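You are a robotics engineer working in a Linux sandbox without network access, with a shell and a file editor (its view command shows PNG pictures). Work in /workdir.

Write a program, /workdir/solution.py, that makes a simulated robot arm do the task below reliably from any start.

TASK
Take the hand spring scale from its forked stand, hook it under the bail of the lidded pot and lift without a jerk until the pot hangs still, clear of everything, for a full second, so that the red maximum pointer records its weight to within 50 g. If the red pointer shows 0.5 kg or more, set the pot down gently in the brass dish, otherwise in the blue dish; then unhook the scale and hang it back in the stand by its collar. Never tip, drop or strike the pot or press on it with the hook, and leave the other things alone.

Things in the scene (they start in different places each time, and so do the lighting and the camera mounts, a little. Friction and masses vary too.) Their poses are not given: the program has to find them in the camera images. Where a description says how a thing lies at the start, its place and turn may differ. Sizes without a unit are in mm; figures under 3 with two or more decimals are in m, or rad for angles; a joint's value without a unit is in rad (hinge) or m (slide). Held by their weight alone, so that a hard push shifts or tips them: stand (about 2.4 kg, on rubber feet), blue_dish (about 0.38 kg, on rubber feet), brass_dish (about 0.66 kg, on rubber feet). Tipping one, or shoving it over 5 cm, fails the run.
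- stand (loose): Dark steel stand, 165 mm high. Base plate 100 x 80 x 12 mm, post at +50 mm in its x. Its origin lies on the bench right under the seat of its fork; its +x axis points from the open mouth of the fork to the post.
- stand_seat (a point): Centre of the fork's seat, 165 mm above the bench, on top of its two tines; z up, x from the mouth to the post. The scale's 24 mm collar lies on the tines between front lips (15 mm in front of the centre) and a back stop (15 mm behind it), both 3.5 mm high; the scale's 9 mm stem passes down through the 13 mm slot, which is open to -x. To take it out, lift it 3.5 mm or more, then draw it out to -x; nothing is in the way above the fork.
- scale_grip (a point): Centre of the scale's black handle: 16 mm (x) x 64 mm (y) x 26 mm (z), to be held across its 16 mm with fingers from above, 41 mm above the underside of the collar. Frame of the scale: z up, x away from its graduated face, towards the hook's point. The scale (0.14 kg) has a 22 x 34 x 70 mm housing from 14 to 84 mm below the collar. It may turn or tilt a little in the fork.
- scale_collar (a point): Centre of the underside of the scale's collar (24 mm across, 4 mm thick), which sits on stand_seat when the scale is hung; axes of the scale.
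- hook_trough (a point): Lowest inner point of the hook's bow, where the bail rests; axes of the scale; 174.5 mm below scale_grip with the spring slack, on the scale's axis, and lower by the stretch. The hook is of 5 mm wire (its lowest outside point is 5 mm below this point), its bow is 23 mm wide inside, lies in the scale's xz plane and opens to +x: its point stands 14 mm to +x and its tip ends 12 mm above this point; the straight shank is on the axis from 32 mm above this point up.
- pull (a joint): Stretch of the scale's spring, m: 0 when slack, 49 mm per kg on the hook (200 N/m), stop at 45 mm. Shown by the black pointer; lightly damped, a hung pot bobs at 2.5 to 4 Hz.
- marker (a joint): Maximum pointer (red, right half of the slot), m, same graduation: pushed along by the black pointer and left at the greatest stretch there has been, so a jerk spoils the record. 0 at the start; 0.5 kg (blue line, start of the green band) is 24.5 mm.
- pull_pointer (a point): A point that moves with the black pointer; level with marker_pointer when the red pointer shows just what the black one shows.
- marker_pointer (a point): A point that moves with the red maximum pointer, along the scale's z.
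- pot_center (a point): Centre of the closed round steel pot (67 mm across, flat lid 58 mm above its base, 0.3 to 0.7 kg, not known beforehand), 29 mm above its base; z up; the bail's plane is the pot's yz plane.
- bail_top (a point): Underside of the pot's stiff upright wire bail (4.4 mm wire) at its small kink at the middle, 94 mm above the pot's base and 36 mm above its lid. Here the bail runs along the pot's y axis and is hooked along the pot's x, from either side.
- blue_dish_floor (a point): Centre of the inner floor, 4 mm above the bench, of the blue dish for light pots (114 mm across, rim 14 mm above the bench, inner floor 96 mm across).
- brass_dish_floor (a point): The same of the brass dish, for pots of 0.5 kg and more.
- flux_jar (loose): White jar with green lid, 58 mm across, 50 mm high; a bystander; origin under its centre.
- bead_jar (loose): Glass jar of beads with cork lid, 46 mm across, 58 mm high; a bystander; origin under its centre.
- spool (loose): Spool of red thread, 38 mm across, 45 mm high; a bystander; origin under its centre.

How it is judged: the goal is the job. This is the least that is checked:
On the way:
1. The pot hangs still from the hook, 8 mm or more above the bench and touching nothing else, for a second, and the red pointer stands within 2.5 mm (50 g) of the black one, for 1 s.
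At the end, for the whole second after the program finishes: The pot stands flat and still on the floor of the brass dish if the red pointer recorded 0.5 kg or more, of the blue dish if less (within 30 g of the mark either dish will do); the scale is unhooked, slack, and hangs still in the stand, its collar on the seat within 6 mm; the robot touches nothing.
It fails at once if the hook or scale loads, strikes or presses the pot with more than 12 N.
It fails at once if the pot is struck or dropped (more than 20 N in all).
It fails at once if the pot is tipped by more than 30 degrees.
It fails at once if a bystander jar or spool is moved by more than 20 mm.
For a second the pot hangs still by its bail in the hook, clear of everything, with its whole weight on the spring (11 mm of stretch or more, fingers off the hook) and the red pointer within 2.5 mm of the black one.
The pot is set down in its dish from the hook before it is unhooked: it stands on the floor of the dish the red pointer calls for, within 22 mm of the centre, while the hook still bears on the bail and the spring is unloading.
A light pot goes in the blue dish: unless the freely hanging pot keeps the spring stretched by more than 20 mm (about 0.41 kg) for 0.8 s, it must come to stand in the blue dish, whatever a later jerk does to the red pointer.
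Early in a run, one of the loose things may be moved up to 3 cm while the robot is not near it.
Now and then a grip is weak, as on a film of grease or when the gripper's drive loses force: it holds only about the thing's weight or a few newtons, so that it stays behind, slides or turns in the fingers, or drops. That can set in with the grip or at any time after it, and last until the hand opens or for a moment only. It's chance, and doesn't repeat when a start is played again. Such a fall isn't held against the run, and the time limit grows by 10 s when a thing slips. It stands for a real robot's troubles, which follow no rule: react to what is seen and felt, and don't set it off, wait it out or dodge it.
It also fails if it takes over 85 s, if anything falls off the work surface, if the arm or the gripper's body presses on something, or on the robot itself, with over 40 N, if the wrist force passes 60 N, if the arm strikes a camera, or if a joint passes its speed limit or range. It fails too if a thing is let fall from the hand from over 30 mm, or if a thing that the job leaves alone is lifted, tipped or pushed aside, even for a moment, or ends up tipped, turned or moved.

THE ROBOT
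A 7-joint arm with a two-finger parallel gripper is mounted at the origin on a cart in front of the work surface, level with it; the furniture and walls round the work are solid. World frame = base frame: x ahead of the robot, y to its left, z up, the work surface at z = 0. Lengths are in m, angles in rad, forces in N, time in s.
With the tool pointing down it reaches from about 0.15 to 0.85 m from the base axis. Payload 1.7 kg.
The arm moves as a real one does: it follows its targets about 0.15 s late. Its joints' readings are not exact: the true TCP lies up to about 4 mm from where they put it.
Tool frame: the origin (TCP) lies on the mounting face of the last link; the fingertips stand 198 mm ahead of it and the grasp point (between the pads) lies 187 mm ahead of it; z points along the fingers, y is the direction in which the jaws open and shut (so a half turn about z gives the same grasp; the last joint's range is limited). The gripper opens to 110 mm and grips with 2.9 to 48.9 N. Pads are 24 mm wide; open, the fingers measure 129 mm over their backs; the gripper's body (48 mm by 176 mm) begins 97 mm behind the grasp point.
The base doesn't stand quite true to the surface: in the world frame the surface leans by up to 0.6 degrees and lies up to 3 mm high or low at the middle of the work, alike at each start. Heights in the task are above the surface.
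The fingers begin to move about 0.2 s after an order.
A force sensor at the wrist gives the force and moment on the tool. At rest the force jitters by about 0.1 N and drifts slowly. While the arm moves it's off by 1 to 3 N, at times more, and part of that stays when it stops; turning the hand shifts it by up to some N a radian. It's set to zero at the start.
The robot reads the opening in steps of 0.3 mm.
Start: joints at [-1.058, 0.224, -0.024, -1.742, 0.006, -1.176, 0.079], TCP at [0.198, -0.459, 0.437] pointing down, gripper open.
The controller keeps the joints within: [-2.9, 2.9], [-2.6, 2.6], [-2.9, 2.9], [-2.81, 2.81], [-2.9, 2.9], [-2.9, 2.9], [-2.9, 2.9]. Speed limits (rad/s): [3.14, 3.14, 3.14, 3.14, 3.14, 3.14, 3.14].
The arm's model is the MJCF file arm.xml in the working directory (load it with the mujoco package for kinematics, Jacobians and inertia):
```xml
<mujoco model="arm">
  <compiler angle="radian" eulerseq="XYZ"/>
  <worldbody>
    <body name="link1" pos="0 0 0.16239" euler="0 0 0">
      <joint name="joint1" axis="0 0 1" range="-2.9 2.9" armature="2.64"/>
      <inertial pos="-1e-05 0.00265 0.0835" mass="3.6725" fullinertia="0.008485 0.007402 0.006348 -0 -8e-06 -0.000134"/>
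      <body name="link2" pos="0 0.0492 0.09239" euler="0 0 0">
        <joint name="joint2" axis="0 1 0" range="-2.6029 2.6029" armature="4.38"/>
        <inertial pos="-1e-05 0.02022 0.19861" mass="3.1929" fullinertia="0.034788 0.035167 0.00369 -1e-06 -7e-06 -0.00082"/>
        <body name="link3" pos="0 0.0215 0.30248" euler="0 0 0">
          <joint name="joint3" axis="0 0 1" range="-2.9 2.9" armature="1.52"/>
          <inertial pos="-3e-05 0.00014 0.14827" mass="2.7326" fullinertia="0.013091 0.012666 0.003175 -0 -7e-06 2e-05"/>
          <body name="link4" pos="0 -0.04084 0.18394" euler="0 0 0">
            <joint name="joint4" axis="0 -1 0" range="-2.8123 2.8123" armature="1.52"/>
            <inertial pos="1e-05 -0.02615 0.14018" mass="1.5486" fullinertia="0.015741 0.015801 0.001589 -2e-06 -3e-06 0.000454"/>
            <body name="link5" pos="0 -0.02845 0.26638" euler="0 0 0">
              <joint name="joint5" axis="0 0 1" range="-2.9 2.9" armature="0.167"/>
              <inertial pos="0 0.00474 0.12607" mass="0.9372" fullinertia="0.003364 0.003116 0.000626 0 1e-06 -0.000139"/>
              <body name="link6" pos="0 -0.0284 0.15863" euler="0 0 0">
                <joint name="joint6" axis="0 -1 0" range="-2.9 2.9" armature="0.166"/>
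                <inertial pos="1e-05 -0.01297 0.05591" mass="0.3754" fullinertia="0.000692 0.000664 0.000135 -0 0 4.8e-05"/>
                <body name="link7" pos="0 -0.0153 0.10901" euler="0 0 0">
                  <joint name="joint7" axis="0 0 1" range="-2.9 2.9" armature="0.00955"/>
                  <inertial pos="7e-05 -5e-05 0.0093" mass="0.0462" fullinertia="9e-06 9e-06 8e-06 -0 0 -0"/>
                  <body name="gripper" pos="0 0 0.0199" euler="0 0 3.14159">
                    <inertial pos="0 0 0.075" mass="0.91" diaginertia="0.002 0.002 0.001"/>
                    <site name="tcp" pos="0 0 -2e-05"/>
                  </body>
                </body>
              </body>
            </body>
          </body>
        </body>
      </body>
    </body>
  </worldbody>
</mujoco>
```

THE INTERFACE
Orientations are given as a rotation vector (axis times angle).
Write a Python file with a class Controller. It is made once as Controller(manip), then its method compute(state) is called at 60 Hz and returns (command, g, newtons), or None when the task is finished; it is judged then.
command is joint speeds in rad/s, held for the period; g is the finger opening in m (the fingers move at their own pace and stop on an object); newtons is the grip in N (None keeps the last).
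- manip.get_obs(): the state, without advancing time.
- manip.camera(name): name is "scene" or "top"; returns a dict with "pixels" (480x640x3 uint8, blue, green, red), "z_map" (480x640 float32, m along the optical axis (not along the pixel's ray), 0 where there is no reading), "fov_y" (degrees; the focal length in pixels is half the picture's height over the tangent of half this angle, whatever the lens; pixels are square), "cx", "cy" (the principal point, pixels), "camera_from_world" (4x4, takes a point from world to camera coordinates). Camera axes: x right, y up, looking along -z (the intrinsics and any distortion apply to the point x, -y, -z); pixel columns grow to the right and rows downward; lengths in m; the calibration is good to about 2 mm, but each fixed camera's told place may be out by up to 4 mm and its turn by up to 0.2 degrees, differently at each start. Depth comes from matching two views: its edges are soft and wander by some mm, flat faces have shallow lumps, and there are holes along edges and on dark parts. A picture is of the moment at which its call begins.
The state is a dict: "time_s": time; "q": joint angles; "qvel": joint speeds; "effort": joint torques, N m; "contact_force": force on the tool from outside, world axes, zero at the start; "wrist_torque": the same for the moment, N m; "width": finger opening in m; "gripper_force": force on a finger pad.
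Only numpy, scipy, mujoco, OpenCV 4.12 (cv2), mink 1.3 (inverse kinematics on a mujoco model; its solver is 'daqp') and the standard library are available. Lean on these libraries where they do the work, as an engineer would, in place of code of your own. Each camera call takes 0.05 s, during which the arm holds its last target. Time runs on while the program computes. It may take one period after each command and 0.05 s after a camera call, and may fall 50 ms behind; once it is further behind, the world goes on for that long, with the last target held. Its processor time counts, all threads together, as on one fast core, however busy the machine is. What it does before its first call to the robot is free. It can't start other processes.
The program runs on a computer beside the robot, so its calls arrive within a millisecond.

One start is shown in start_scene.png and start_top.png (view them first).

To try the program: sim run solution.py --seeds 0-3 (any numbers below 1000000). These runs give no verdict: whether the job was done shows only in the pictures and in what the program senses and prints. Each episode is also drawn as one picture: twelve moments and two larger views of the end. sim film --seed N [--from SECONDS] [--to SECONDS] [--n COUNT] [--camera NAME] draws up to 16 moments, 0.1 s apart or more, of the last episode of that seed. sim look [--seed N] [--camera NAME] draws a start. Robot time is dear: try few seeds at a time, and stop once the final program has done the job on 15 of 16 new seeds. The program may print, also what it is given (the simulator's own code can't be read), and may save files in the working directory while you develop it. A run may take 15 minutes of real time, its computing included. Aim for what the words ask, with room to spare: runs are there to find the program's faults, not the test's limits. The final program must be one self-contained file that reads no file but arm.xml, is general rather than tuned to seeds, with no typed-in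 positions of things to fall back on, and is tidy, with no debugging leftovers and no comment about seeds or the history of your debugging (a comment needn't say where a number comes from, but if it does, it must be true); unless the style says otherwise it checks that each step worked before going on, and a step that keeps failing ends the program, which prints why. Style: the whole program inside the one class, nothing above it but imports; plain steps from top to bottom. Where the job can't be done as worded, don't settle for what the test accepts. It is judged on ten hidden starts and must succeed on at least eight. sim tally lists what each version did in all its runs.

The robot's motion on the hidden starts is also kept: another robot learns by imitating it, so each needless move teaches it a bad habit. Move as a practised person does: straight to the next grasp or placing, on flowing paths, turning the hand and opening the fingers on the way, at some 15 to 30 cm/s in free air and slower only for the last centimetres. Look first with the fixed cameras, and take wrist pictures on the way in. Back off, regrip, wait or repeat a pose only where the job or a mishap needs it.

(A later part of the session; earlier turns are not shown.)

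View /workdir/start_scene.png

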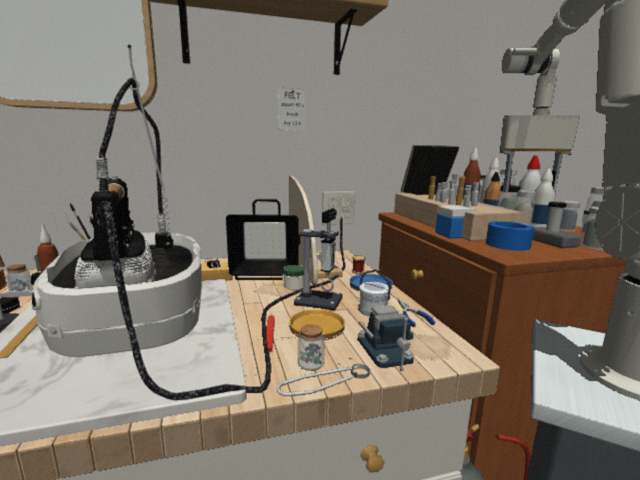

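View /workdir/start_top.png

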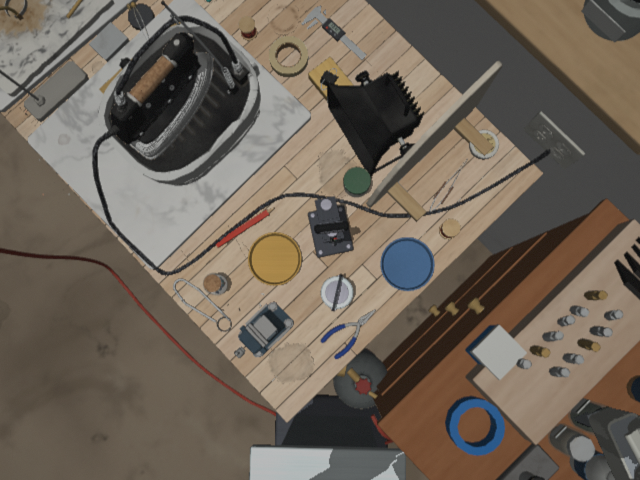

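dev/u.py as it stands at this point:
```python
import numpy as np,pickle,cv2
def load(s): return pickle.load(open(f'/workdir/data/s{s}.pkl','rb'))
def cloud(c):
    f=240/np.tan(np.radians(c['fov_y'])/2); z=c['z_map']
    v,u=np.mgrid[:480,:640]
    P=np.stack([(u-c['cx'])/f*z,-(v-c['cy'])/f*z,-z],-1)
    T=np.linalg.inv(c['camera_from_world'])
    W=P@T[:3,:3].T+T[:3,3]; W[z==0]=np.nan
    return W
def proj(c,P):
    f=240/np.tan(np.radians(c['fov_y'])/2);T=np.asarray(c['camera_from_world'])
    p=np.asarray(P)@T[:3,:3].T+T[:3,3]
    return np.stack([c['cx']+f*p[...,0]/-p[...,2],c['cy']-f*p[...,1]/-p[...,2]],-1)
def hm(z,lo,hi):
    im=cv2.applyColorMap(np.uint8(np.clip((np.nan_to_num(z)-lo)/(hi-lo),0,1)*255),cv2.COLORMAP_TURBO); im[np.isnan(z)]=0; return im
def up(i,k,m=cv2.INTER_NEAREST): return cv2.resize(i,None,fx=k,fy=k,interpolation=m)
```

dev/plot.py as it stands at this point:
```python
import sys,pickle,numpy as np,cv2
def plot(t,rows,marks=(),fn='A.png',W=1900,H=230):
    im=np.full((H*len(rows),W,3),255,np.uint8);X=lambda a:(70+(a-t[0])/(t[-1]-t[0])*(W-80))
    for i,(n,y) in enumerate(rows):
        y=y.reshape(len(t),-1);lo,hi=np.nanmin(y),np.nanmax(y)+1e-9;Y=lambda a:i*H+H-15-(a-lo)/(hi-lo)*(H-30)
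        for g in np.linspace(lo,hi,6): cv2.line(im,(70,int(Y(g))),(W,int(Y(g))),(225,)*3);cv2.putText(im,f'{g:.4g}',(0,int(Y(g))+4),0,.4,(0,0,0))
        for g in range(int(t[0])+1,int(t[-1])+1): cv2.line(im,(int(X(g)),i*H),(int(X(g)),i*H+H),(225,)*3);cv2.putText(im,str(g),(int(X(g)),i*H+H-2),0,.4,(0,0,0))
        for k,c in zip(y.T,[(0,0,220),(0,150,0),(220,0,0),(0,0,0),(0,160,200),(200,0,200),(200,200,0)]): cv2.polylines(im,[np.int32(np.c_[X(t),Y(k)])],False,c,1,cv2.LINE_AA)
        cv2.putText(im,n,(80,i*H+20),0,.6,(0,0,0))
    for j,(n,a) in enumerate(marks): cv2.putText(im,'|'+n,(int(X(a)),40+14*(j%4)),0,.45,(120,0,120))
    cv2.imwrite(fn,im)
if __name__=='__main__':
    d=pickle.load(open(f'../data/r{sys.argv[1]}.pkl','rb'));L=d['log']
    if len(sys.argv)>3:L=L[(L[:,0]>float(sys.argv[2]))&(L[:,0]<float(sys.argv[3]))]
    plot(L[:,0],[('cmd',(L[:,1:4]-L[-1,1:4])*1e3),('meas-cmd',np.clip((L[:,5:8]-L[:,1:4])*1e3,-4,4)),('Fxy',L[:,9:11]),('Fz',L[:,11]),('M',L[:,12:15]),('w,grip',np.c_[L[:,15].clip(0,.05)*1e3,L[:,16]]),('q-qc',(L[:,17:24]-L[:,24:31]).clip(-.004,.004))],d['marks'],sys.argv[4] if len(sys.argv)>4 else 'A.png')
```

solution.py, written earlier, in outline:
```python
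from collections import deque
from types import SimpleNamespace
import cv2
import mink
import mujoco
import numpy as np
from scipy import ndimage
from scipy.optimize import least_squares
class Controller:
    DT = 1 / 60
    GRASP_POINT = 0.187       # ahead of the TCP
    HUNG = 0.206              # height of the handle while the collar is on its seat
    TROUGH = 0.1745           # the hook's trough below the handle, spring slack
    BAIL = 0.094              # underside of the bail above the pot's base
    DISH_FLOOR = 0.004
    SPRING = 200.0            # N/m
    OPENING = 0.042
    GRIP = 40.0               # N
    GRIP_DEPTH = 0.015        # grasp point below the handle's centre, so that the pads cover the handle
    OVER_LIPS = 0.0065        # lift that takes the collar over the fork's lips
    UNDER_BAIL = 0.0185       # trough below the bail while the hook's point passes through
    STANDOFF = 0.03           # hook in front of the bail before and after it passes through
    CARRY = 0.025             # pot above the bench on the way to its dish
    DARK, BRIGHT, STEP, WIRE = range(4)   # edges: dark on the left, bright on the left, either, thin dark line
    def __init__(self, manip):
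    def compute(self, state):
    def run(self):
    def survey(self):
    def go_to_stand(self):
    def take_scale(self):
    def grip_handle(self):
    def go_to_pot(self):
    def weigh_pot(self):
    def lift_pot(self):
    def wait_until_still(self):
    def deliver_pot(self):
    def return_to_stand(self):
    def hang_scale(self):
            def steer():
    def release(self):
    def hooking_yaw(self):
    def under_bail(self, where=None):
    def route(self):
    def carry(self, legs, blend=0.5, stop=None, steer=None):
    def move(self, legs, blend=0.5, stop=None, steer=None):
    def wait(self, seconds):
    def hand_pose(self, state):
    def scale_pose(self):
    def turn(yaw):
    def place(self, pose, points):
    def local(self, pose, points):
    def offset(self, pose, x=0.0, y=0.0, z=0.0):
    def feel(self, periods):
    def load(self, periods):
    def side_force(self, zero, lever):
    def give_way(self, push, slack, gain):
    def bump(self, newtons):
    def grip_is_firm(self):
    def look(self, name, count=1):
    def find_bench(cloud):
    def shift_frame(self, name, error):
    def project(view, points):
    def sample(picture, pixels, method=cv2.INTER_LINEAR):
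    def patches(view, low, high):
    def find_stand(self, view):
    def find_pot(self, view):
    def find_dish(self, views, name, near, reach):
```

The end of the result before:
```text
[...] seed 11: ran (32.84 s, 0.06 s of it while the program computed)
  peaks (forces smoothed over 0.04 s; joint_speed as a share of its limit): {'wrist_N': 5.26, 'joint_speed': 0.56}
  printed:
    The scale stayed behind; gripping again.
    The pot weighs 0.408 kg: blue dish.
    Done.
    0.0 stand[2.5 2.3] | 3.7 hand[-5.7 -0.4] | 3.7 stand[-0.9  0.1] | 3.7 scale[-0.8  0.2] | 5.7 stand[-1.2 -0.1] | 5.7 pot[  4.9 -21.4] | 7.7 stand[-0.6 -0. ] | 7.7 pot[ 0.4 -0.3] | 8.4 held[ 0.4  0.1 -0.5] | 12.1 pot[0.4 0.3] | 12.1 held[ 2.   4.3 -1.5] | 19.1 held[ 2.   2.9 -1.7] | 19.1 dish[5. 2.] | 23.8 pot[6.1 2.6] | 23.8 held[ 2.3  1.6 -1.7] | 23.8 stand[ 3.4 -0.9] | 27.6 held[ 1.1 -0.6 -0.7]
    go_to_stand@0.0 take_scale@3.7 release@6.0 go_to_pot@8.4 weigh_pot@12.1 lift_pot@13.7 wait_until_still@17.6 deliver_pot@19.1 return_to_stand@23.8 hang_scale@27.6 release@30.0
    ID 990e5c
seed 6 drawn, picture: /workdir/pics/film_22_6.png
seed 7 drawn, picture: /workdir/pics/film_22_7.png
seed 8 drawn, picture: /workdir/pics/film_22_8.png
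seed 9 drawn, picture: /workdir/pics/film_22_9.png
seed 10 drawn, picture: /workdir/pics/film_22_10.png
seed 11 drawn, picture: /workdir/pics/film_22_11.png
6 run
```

```bash
cd /workdir; cat > dev/an.py <<'E'
import sys;sys.path[:0]=['/workdir','/workdir/dev']
from u import *
from solution import Controller
from scipy import ndimage
from scipy.optimize import least_squares
np.set_printoptions(precision=2,suppress=True,linewidth=220)
class R:
    def __init__(s,n):
        s.d=d=pickle.load(open(f'/workdir/data/r{n}.pkl','rb'));s.L=d['log'];s.m=dict(d['marks']);s.C=Controller(s);vars(s.C).update(d['vars'])
    def get_obs(s): return s.q[0][1]
    def camera(s,n): c=s.q.pop(0)[2];return {**c,'z_map':np.float32(c['z_map'])/1e4}
    def view(s,t,n='scene'):
        P=[p for p in s.d['pics'] if p[0]==n];t0=min((p[1]['time_s'] for p in P),key=lambda a:abs(a-t))
        s.q=[p for p in P if abs(p[1]['time_s']-t0)<.11];s.C.state=s.q[0][1];return s.C.look(n,len(s.q))
    def seg(s,a,b): return s.L[(s.L[:,0]>=a)&(s.L[:,0]<b)]
def crop(C,w,p,k=5):
    u=C.project(w,p[:3]-[0,0,.13])[0].astype(int)
    im=up(np.uint8(255*(w.image[u[1]-65:u[1]+75,u[0]-22:u[0]+22]/255)**.7),k,cv2.INTER_CUBIC)
    for z in (-.055,-.125,-.1745):
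        q=C.project(w,p[:3]+[0,0,z])[0];cv2.circle(im,tuple(int(a) for a in (q-u+[22.5,65.5])*k),2,(0,0,255),-1)
    return im
if __name__=='__main__':
  A=[];B=[]
  for n in sys.argv[1:]:
    r=R(n);m=r.m;C=r.C;U=r.seg(m['lift_pot'],m['wait_until_still']);H=r.seg(m['deliver_pot']-1.3,m['deliver_pot']);D=r.seg(m['return_to_stand']-2.6,m['return_to_stand']+.3)
    def pw(S):
        z=S[:,7]*1e3;f=least_squares(lambda p:p[0]-p[3]*np.clip(z-p[1],0,p[2])-S[:,11],[-1.4,255,C.weight*49,.2]).x
        g=least_squares(lambda p:p[0]-.2*np.clip(z-p[1],0,p[2])-S[:,11],f[:3]).x;return np.r_[g[0],g[1],g[2]/49.05*1e3,f[3]*1e3]
    print(n,round(C.weight*1e3),C.tare[2].round(2),pw(U),pw(D),'clear',(H[:,7].mean()*1e3-pw(U)[1]-pw(U)[2]*.04905).round(1),'M',H[:,12:14].std(0)*1e3,(np.linalg.norm(ndimage.uniform_filter1d(H[:,12:14],6,axis=0).std(0))*1e3).round(1),H[:,11].std().round(2))
    for t,X in((m['weigh_pot'],A),(m['deliver_pot'],B)):
        w=r.view(t);X.append(crop(C,w,C.find_scale(w,w.hand+[0,0,.015,0])))
  cv2.imwrite('/workdir/dev/A.png',np.vstack([np.hstack(A),np.hstack(B)]))
E
python3 dev/an.py 3 4 5 6 7 8 9 10 11; cd dev; python3 plot.py 9 0 40 B.png
```

View /workdir/dev/A.png

View /workdir/dev/B.png

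```text
3 674 -1.95 [ -1.96 253.51 678.44 191.34] [ -1.54 258.84 683.37 197.66] clear 15.8 M [4.51 4.5 ] 2.8 0.06
4 673 -1.48 [ -1.53 253.84 678.04 192.71] [ -1.23 258.7  672.26 182.7 ] clear 16.1 M [5.08 5.48] 2.8 0.07
5 412 -1.59 [ -1.44 252.87 413.16 193.93] [ -1.01 257.14 442.76 196.2 ] clear 16.0 M [5.46 4.8 ] 3.2 0.07
6 338 -1.16 [ -1.22 252.57 366.88 195.48] [ -1.06 259.69 349.96 187.83] clear 16.5 M [5.6  5.07] 3.3 0.06
7 383 -1.41 [ -1.56 253.55 376.94 182.56] [ -1.3  259.77 375.05 186.9 ] clear 16.6 M [5.56 4.87] 2.9 0.07
8 392 -1.38 [ -1.54 253.66 365.98 191.75] [ -1.4  260.74 335.21 197.16] clear 16.3 M [5.02 5.95] 3.0 0.07
9 608 -1.74 [ -1.79 256.3  605.65 195.34] [ -1.42 260.5  619.34 216.07] clear 16.8 M [4.99 5.22] 3.8 0.07
10 657 -1.52 [ -1.54 253.61 662.58 195.36] [ -1.41 258.41 657.38 176.81] clear 15.4 M [4.81 5.36] 3.4 0.06
11 408 -1.33 [ -1.46 252.78 374.08 148.31] [ -1.25 258.36 367.5  239.43] clear 17.7 M [5.63 4.08] 3.6 0.07
```

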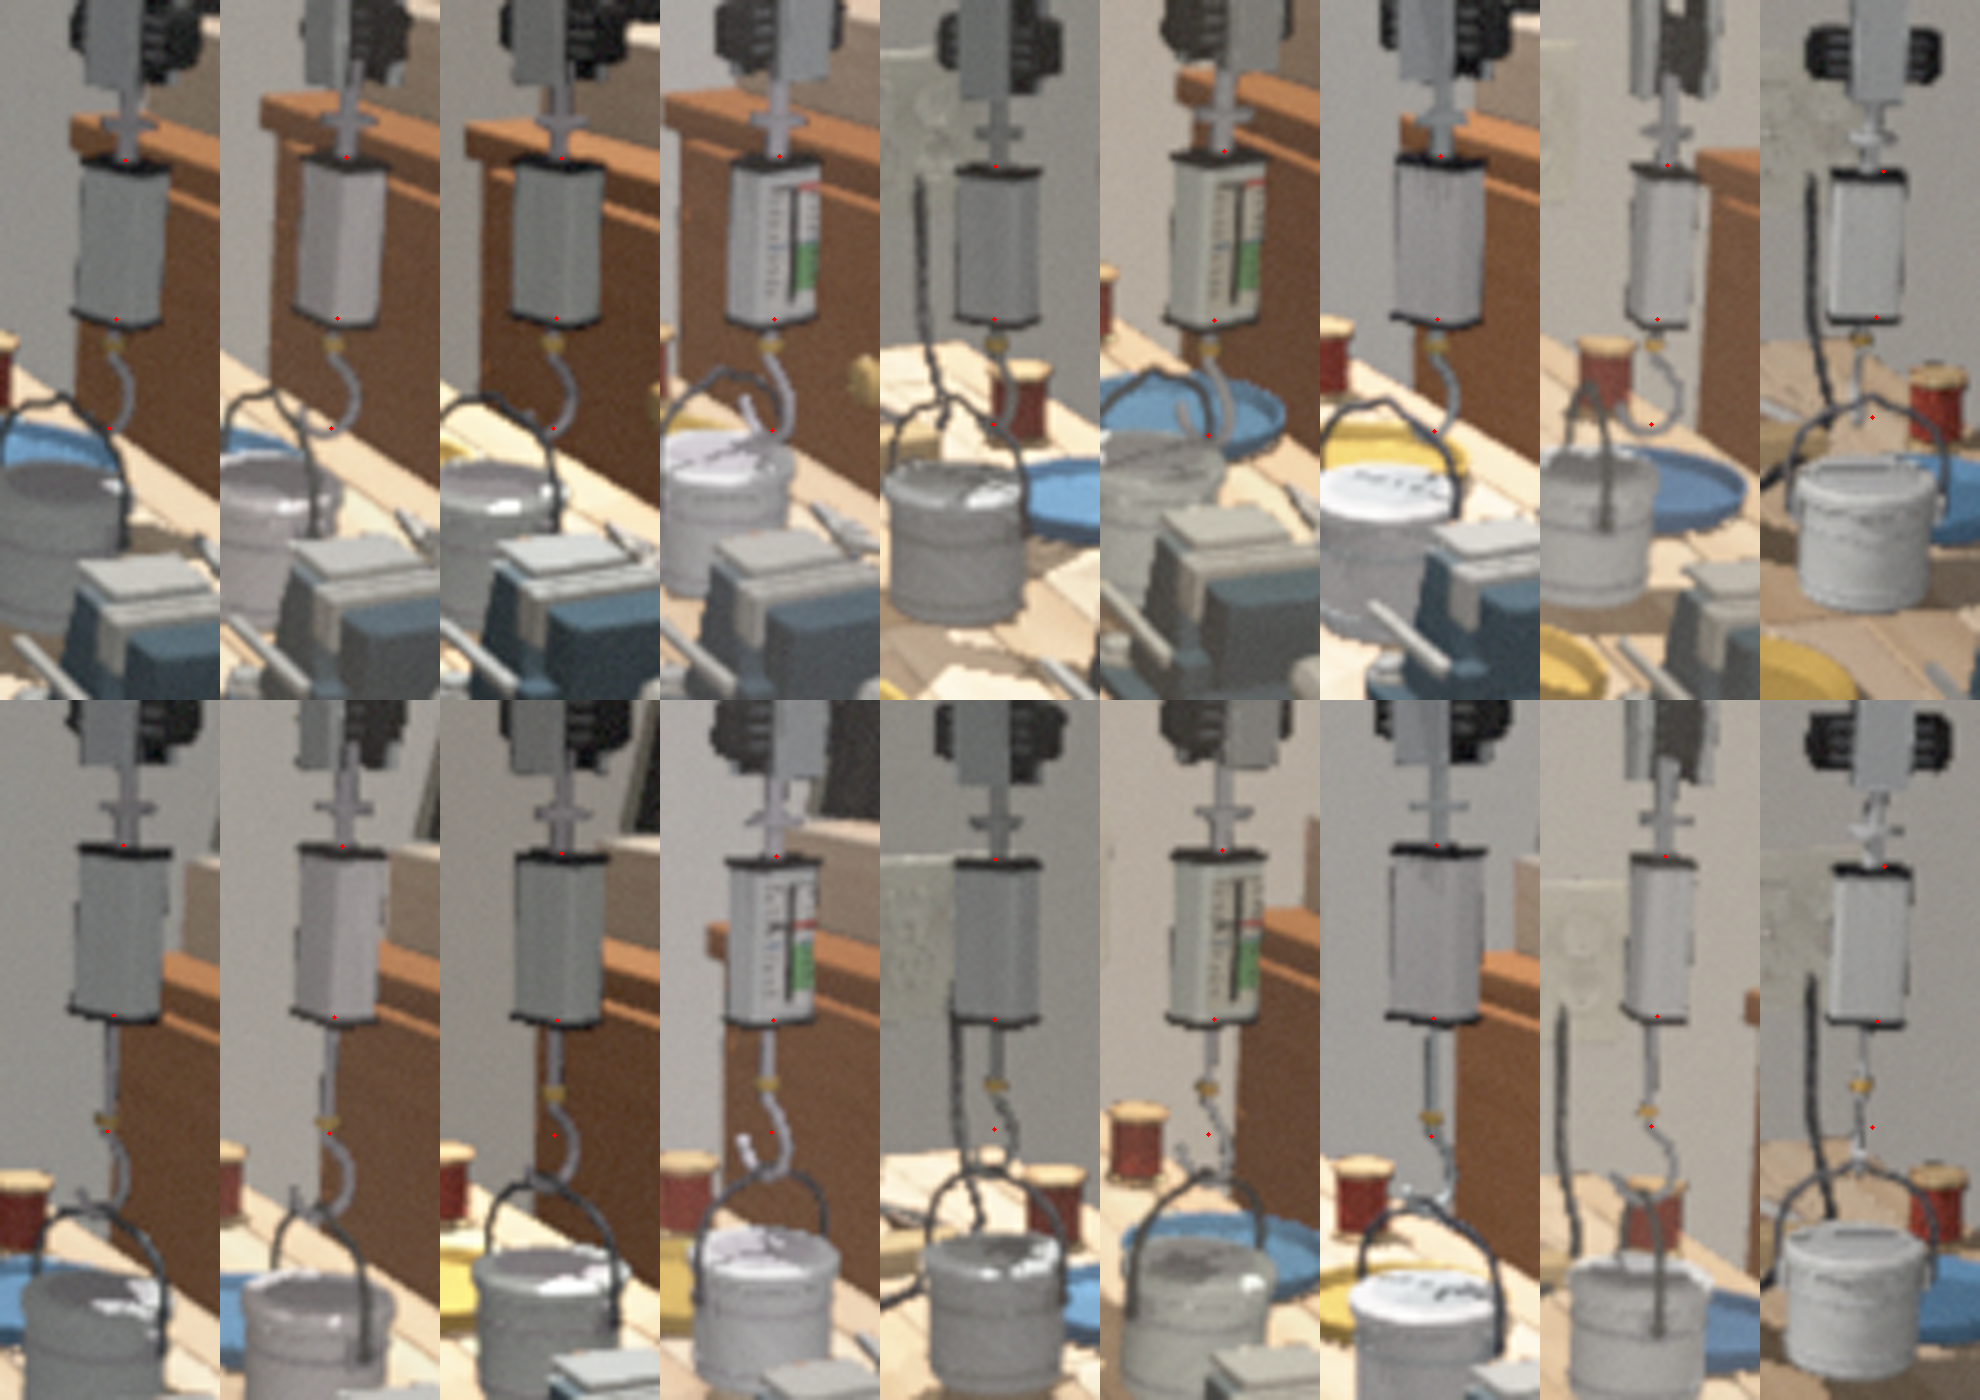

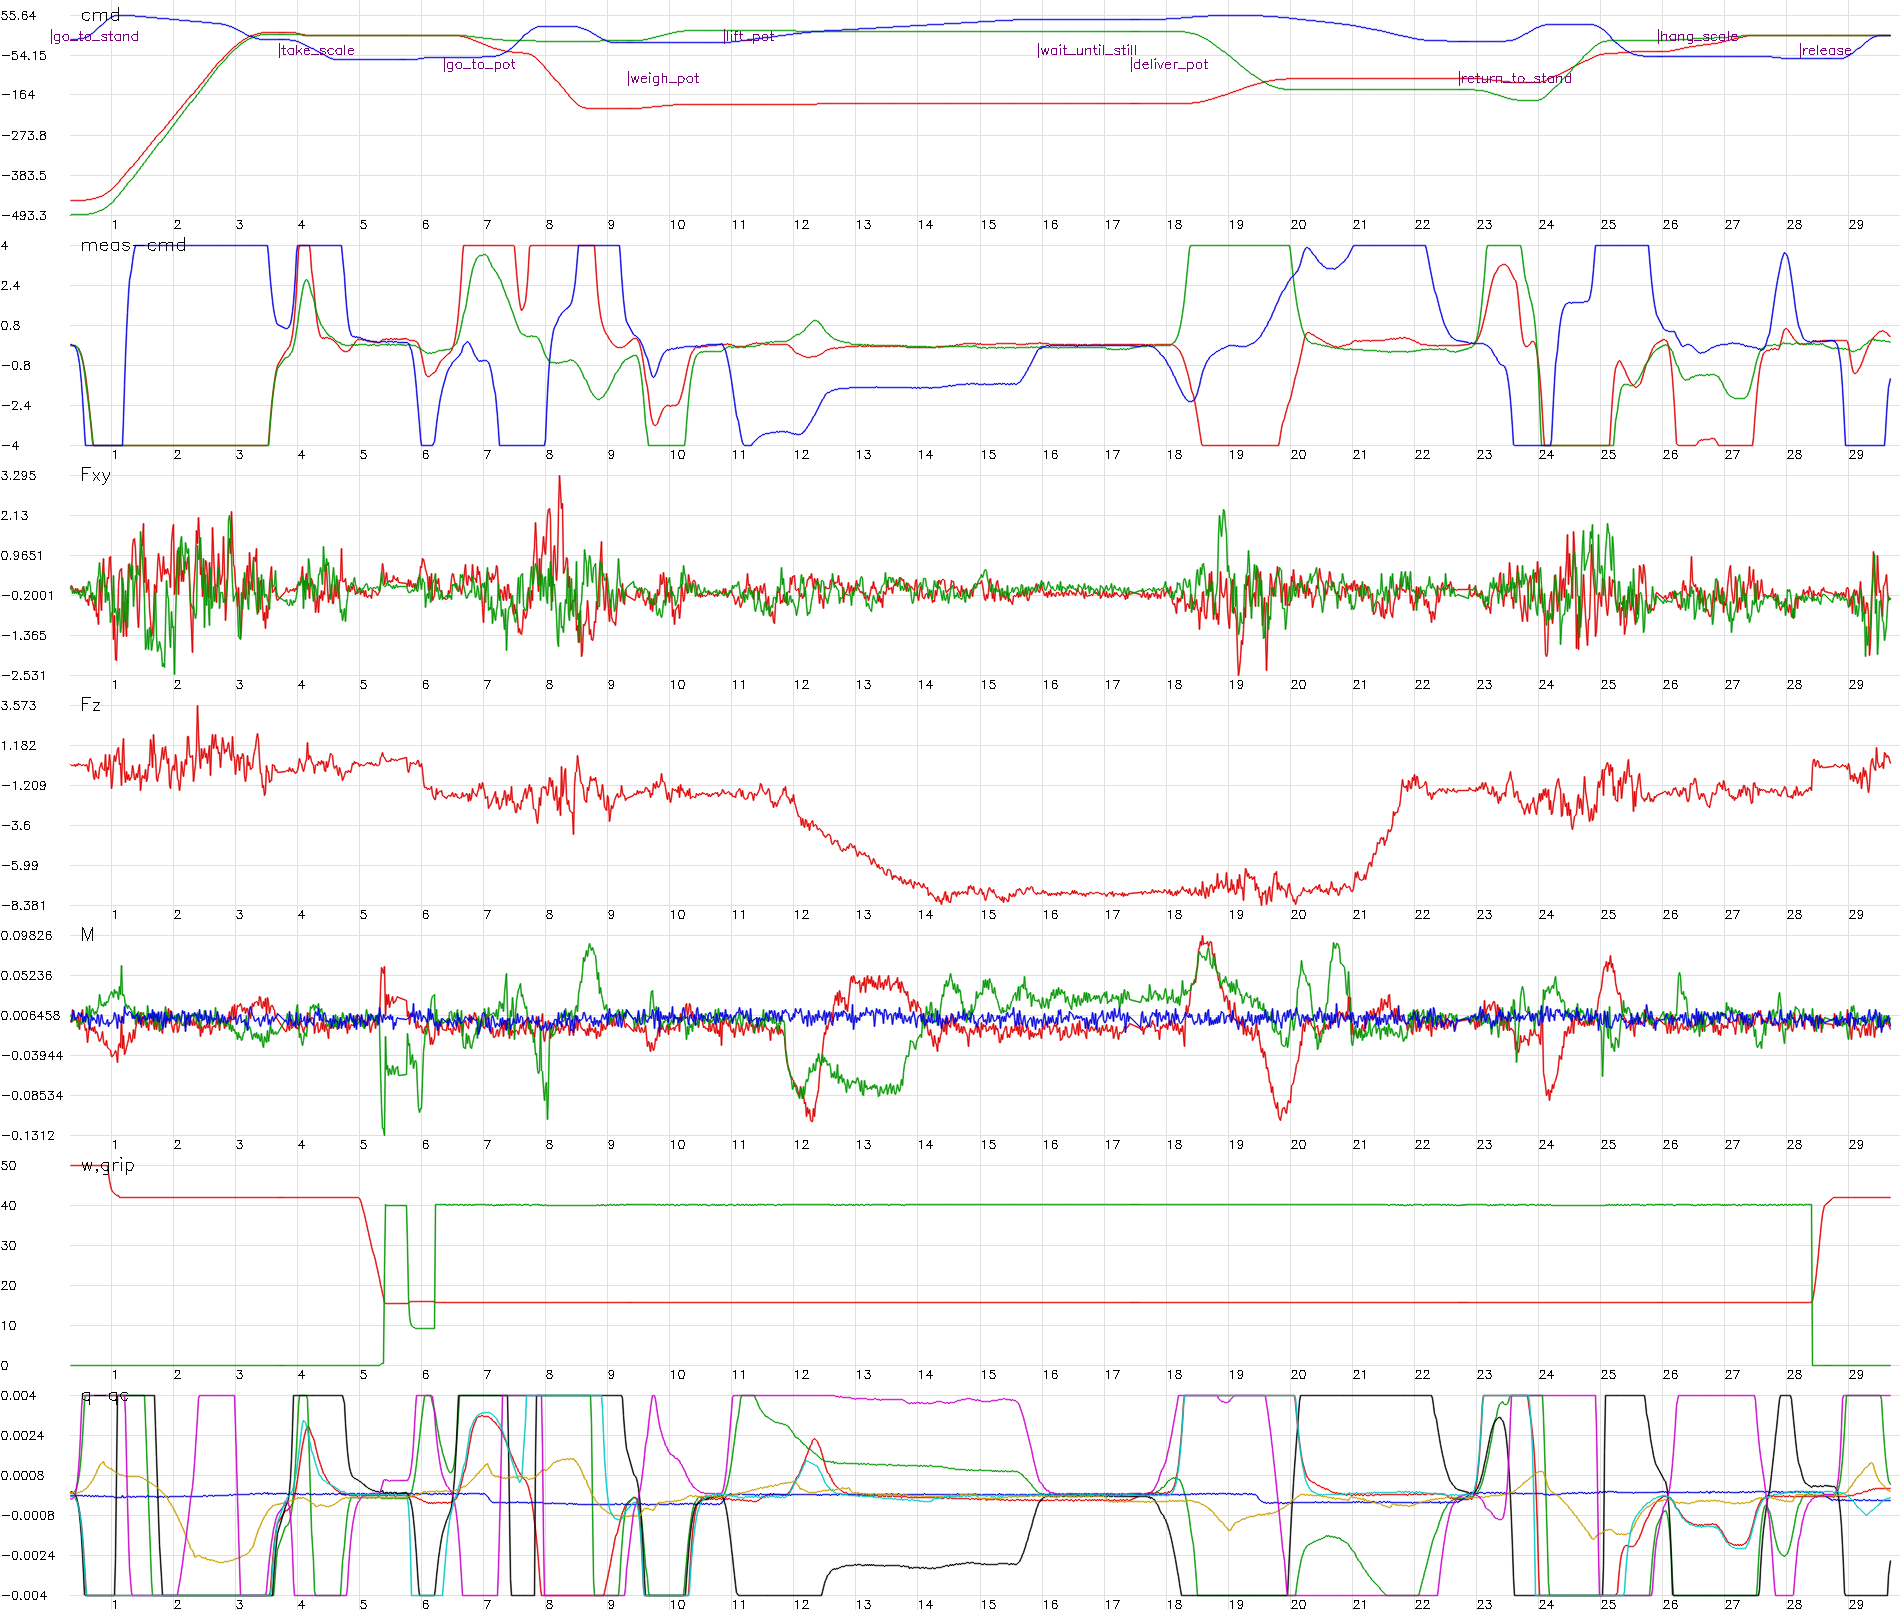

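```bash
cd /workdir; cat > dev/an2.py <<'E'
from an import *
def nut(C,w,p):
    side=np.cross(w.eye-p[:3],[0,0,1]);side/=np.linalg.norm(side)
    z,y=np.mgrid[-.185:-.127:.0005,-.008:.0081:.0005]
    b,g,r=cv2.split(C.sample(w.image,C.project(w,p[:3]+y[...,None]*side+z[...,None]*[0,0,1])[0]))
    f=cv2.GaussianBlur((g-b-.8*abs(r-g))/(g+b+r+1),None,3);l,_=ndimage.label(f>.6*f.max());m=(l==l.flat[f.argmax()])*(f-.6*f.max())
    return np.array([(m*z).sum()/m.sum()*1e3,(m*y).sum()/m.sum()*1e3,f.max()*100,(m>0).sum()])
def cen(C,w,p):
    side=np.cross(w.eye-p[:3],[0,0,1]);side/=np.linalg.norm(side)
    P=w.cloud.reshape(-1,3)-p[:3];P=P[(np.hypot(P[:,0],P[:,1])<.028)&(abs(P[:,2]+.09)<.028)];return round((P@side).mean()*1e3,1)
for n in sys.argv[1:]:
    r=R(n);m=r.m;C=r.C;o=[]
    for t in (m['weigh_pot'],m['deliver_pot']):
        w=r.view(t);p=C.find_scale(w,w.hand+[0,0,.015,0]);k=nut(C,w,p);o+=[k,cen(C,w,p),round(k[0]+(p[2]-w.hand[2])*1e3,1)]
    def mx(a,b,k,z=10):
        S=r.seg(a,b)[:,9:12];z0=r.seg(a-.17,a)[:,9:12].mean(0);return np.linalg.norm(ndimage.uniform_filter1d(S,k,axis=0)-z0,axis=1).max().round(1)
    S=r.seg(m['deliver_pot'],m['return_to_stand']-2.1)[:,11]
    print(n,round(C.weight*1e3),round((o[0][0]-o[3][0])/.04905),round((o[2]-o[5])/.04905),*o,'bump',mx(m['go_to_pot'],m['weigh_pot'],5),mx(m['return_to_stand'],m['hang_scale'],5),(ndimage.uniform_filter1d(S,15).max()-C.tare[2]+C.weight*9.81).round(1))
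for n in (9,11):
    r=R(n);print(r.seg(5.3,6.5)[::3][:,[0,7,11,15,16]]*[1,1e3,1,1e3,1])
E
cd dev; python3 an2.py 3 4 5 6 7 8 9 10 11
```

```text
Traceback (most recent call last):
  File "/workdir/dev/an2.py", line 12, in <module>
    r=R(n);m=r.m;C=r.C;o=[]
  File "/workdir/dev/an.py", line 9, in __init__
    s.d=d=pickle.load(open(f'/workdir/data/r{n}.pkl','rb'));s.L=d['log'];s.m=dict(d['marks']);s.C=Controller(s);vars(s.C).update(d['vars'])
                                                                                                  ~~~~~~~~~~^^^
  File "/workdir/solution.py", line 42, in __init__
    model = mujoco.MjModel.from_xml_path("arm.xml")
ValueError: ParseXML: Error opening file 'arm.xml'
```

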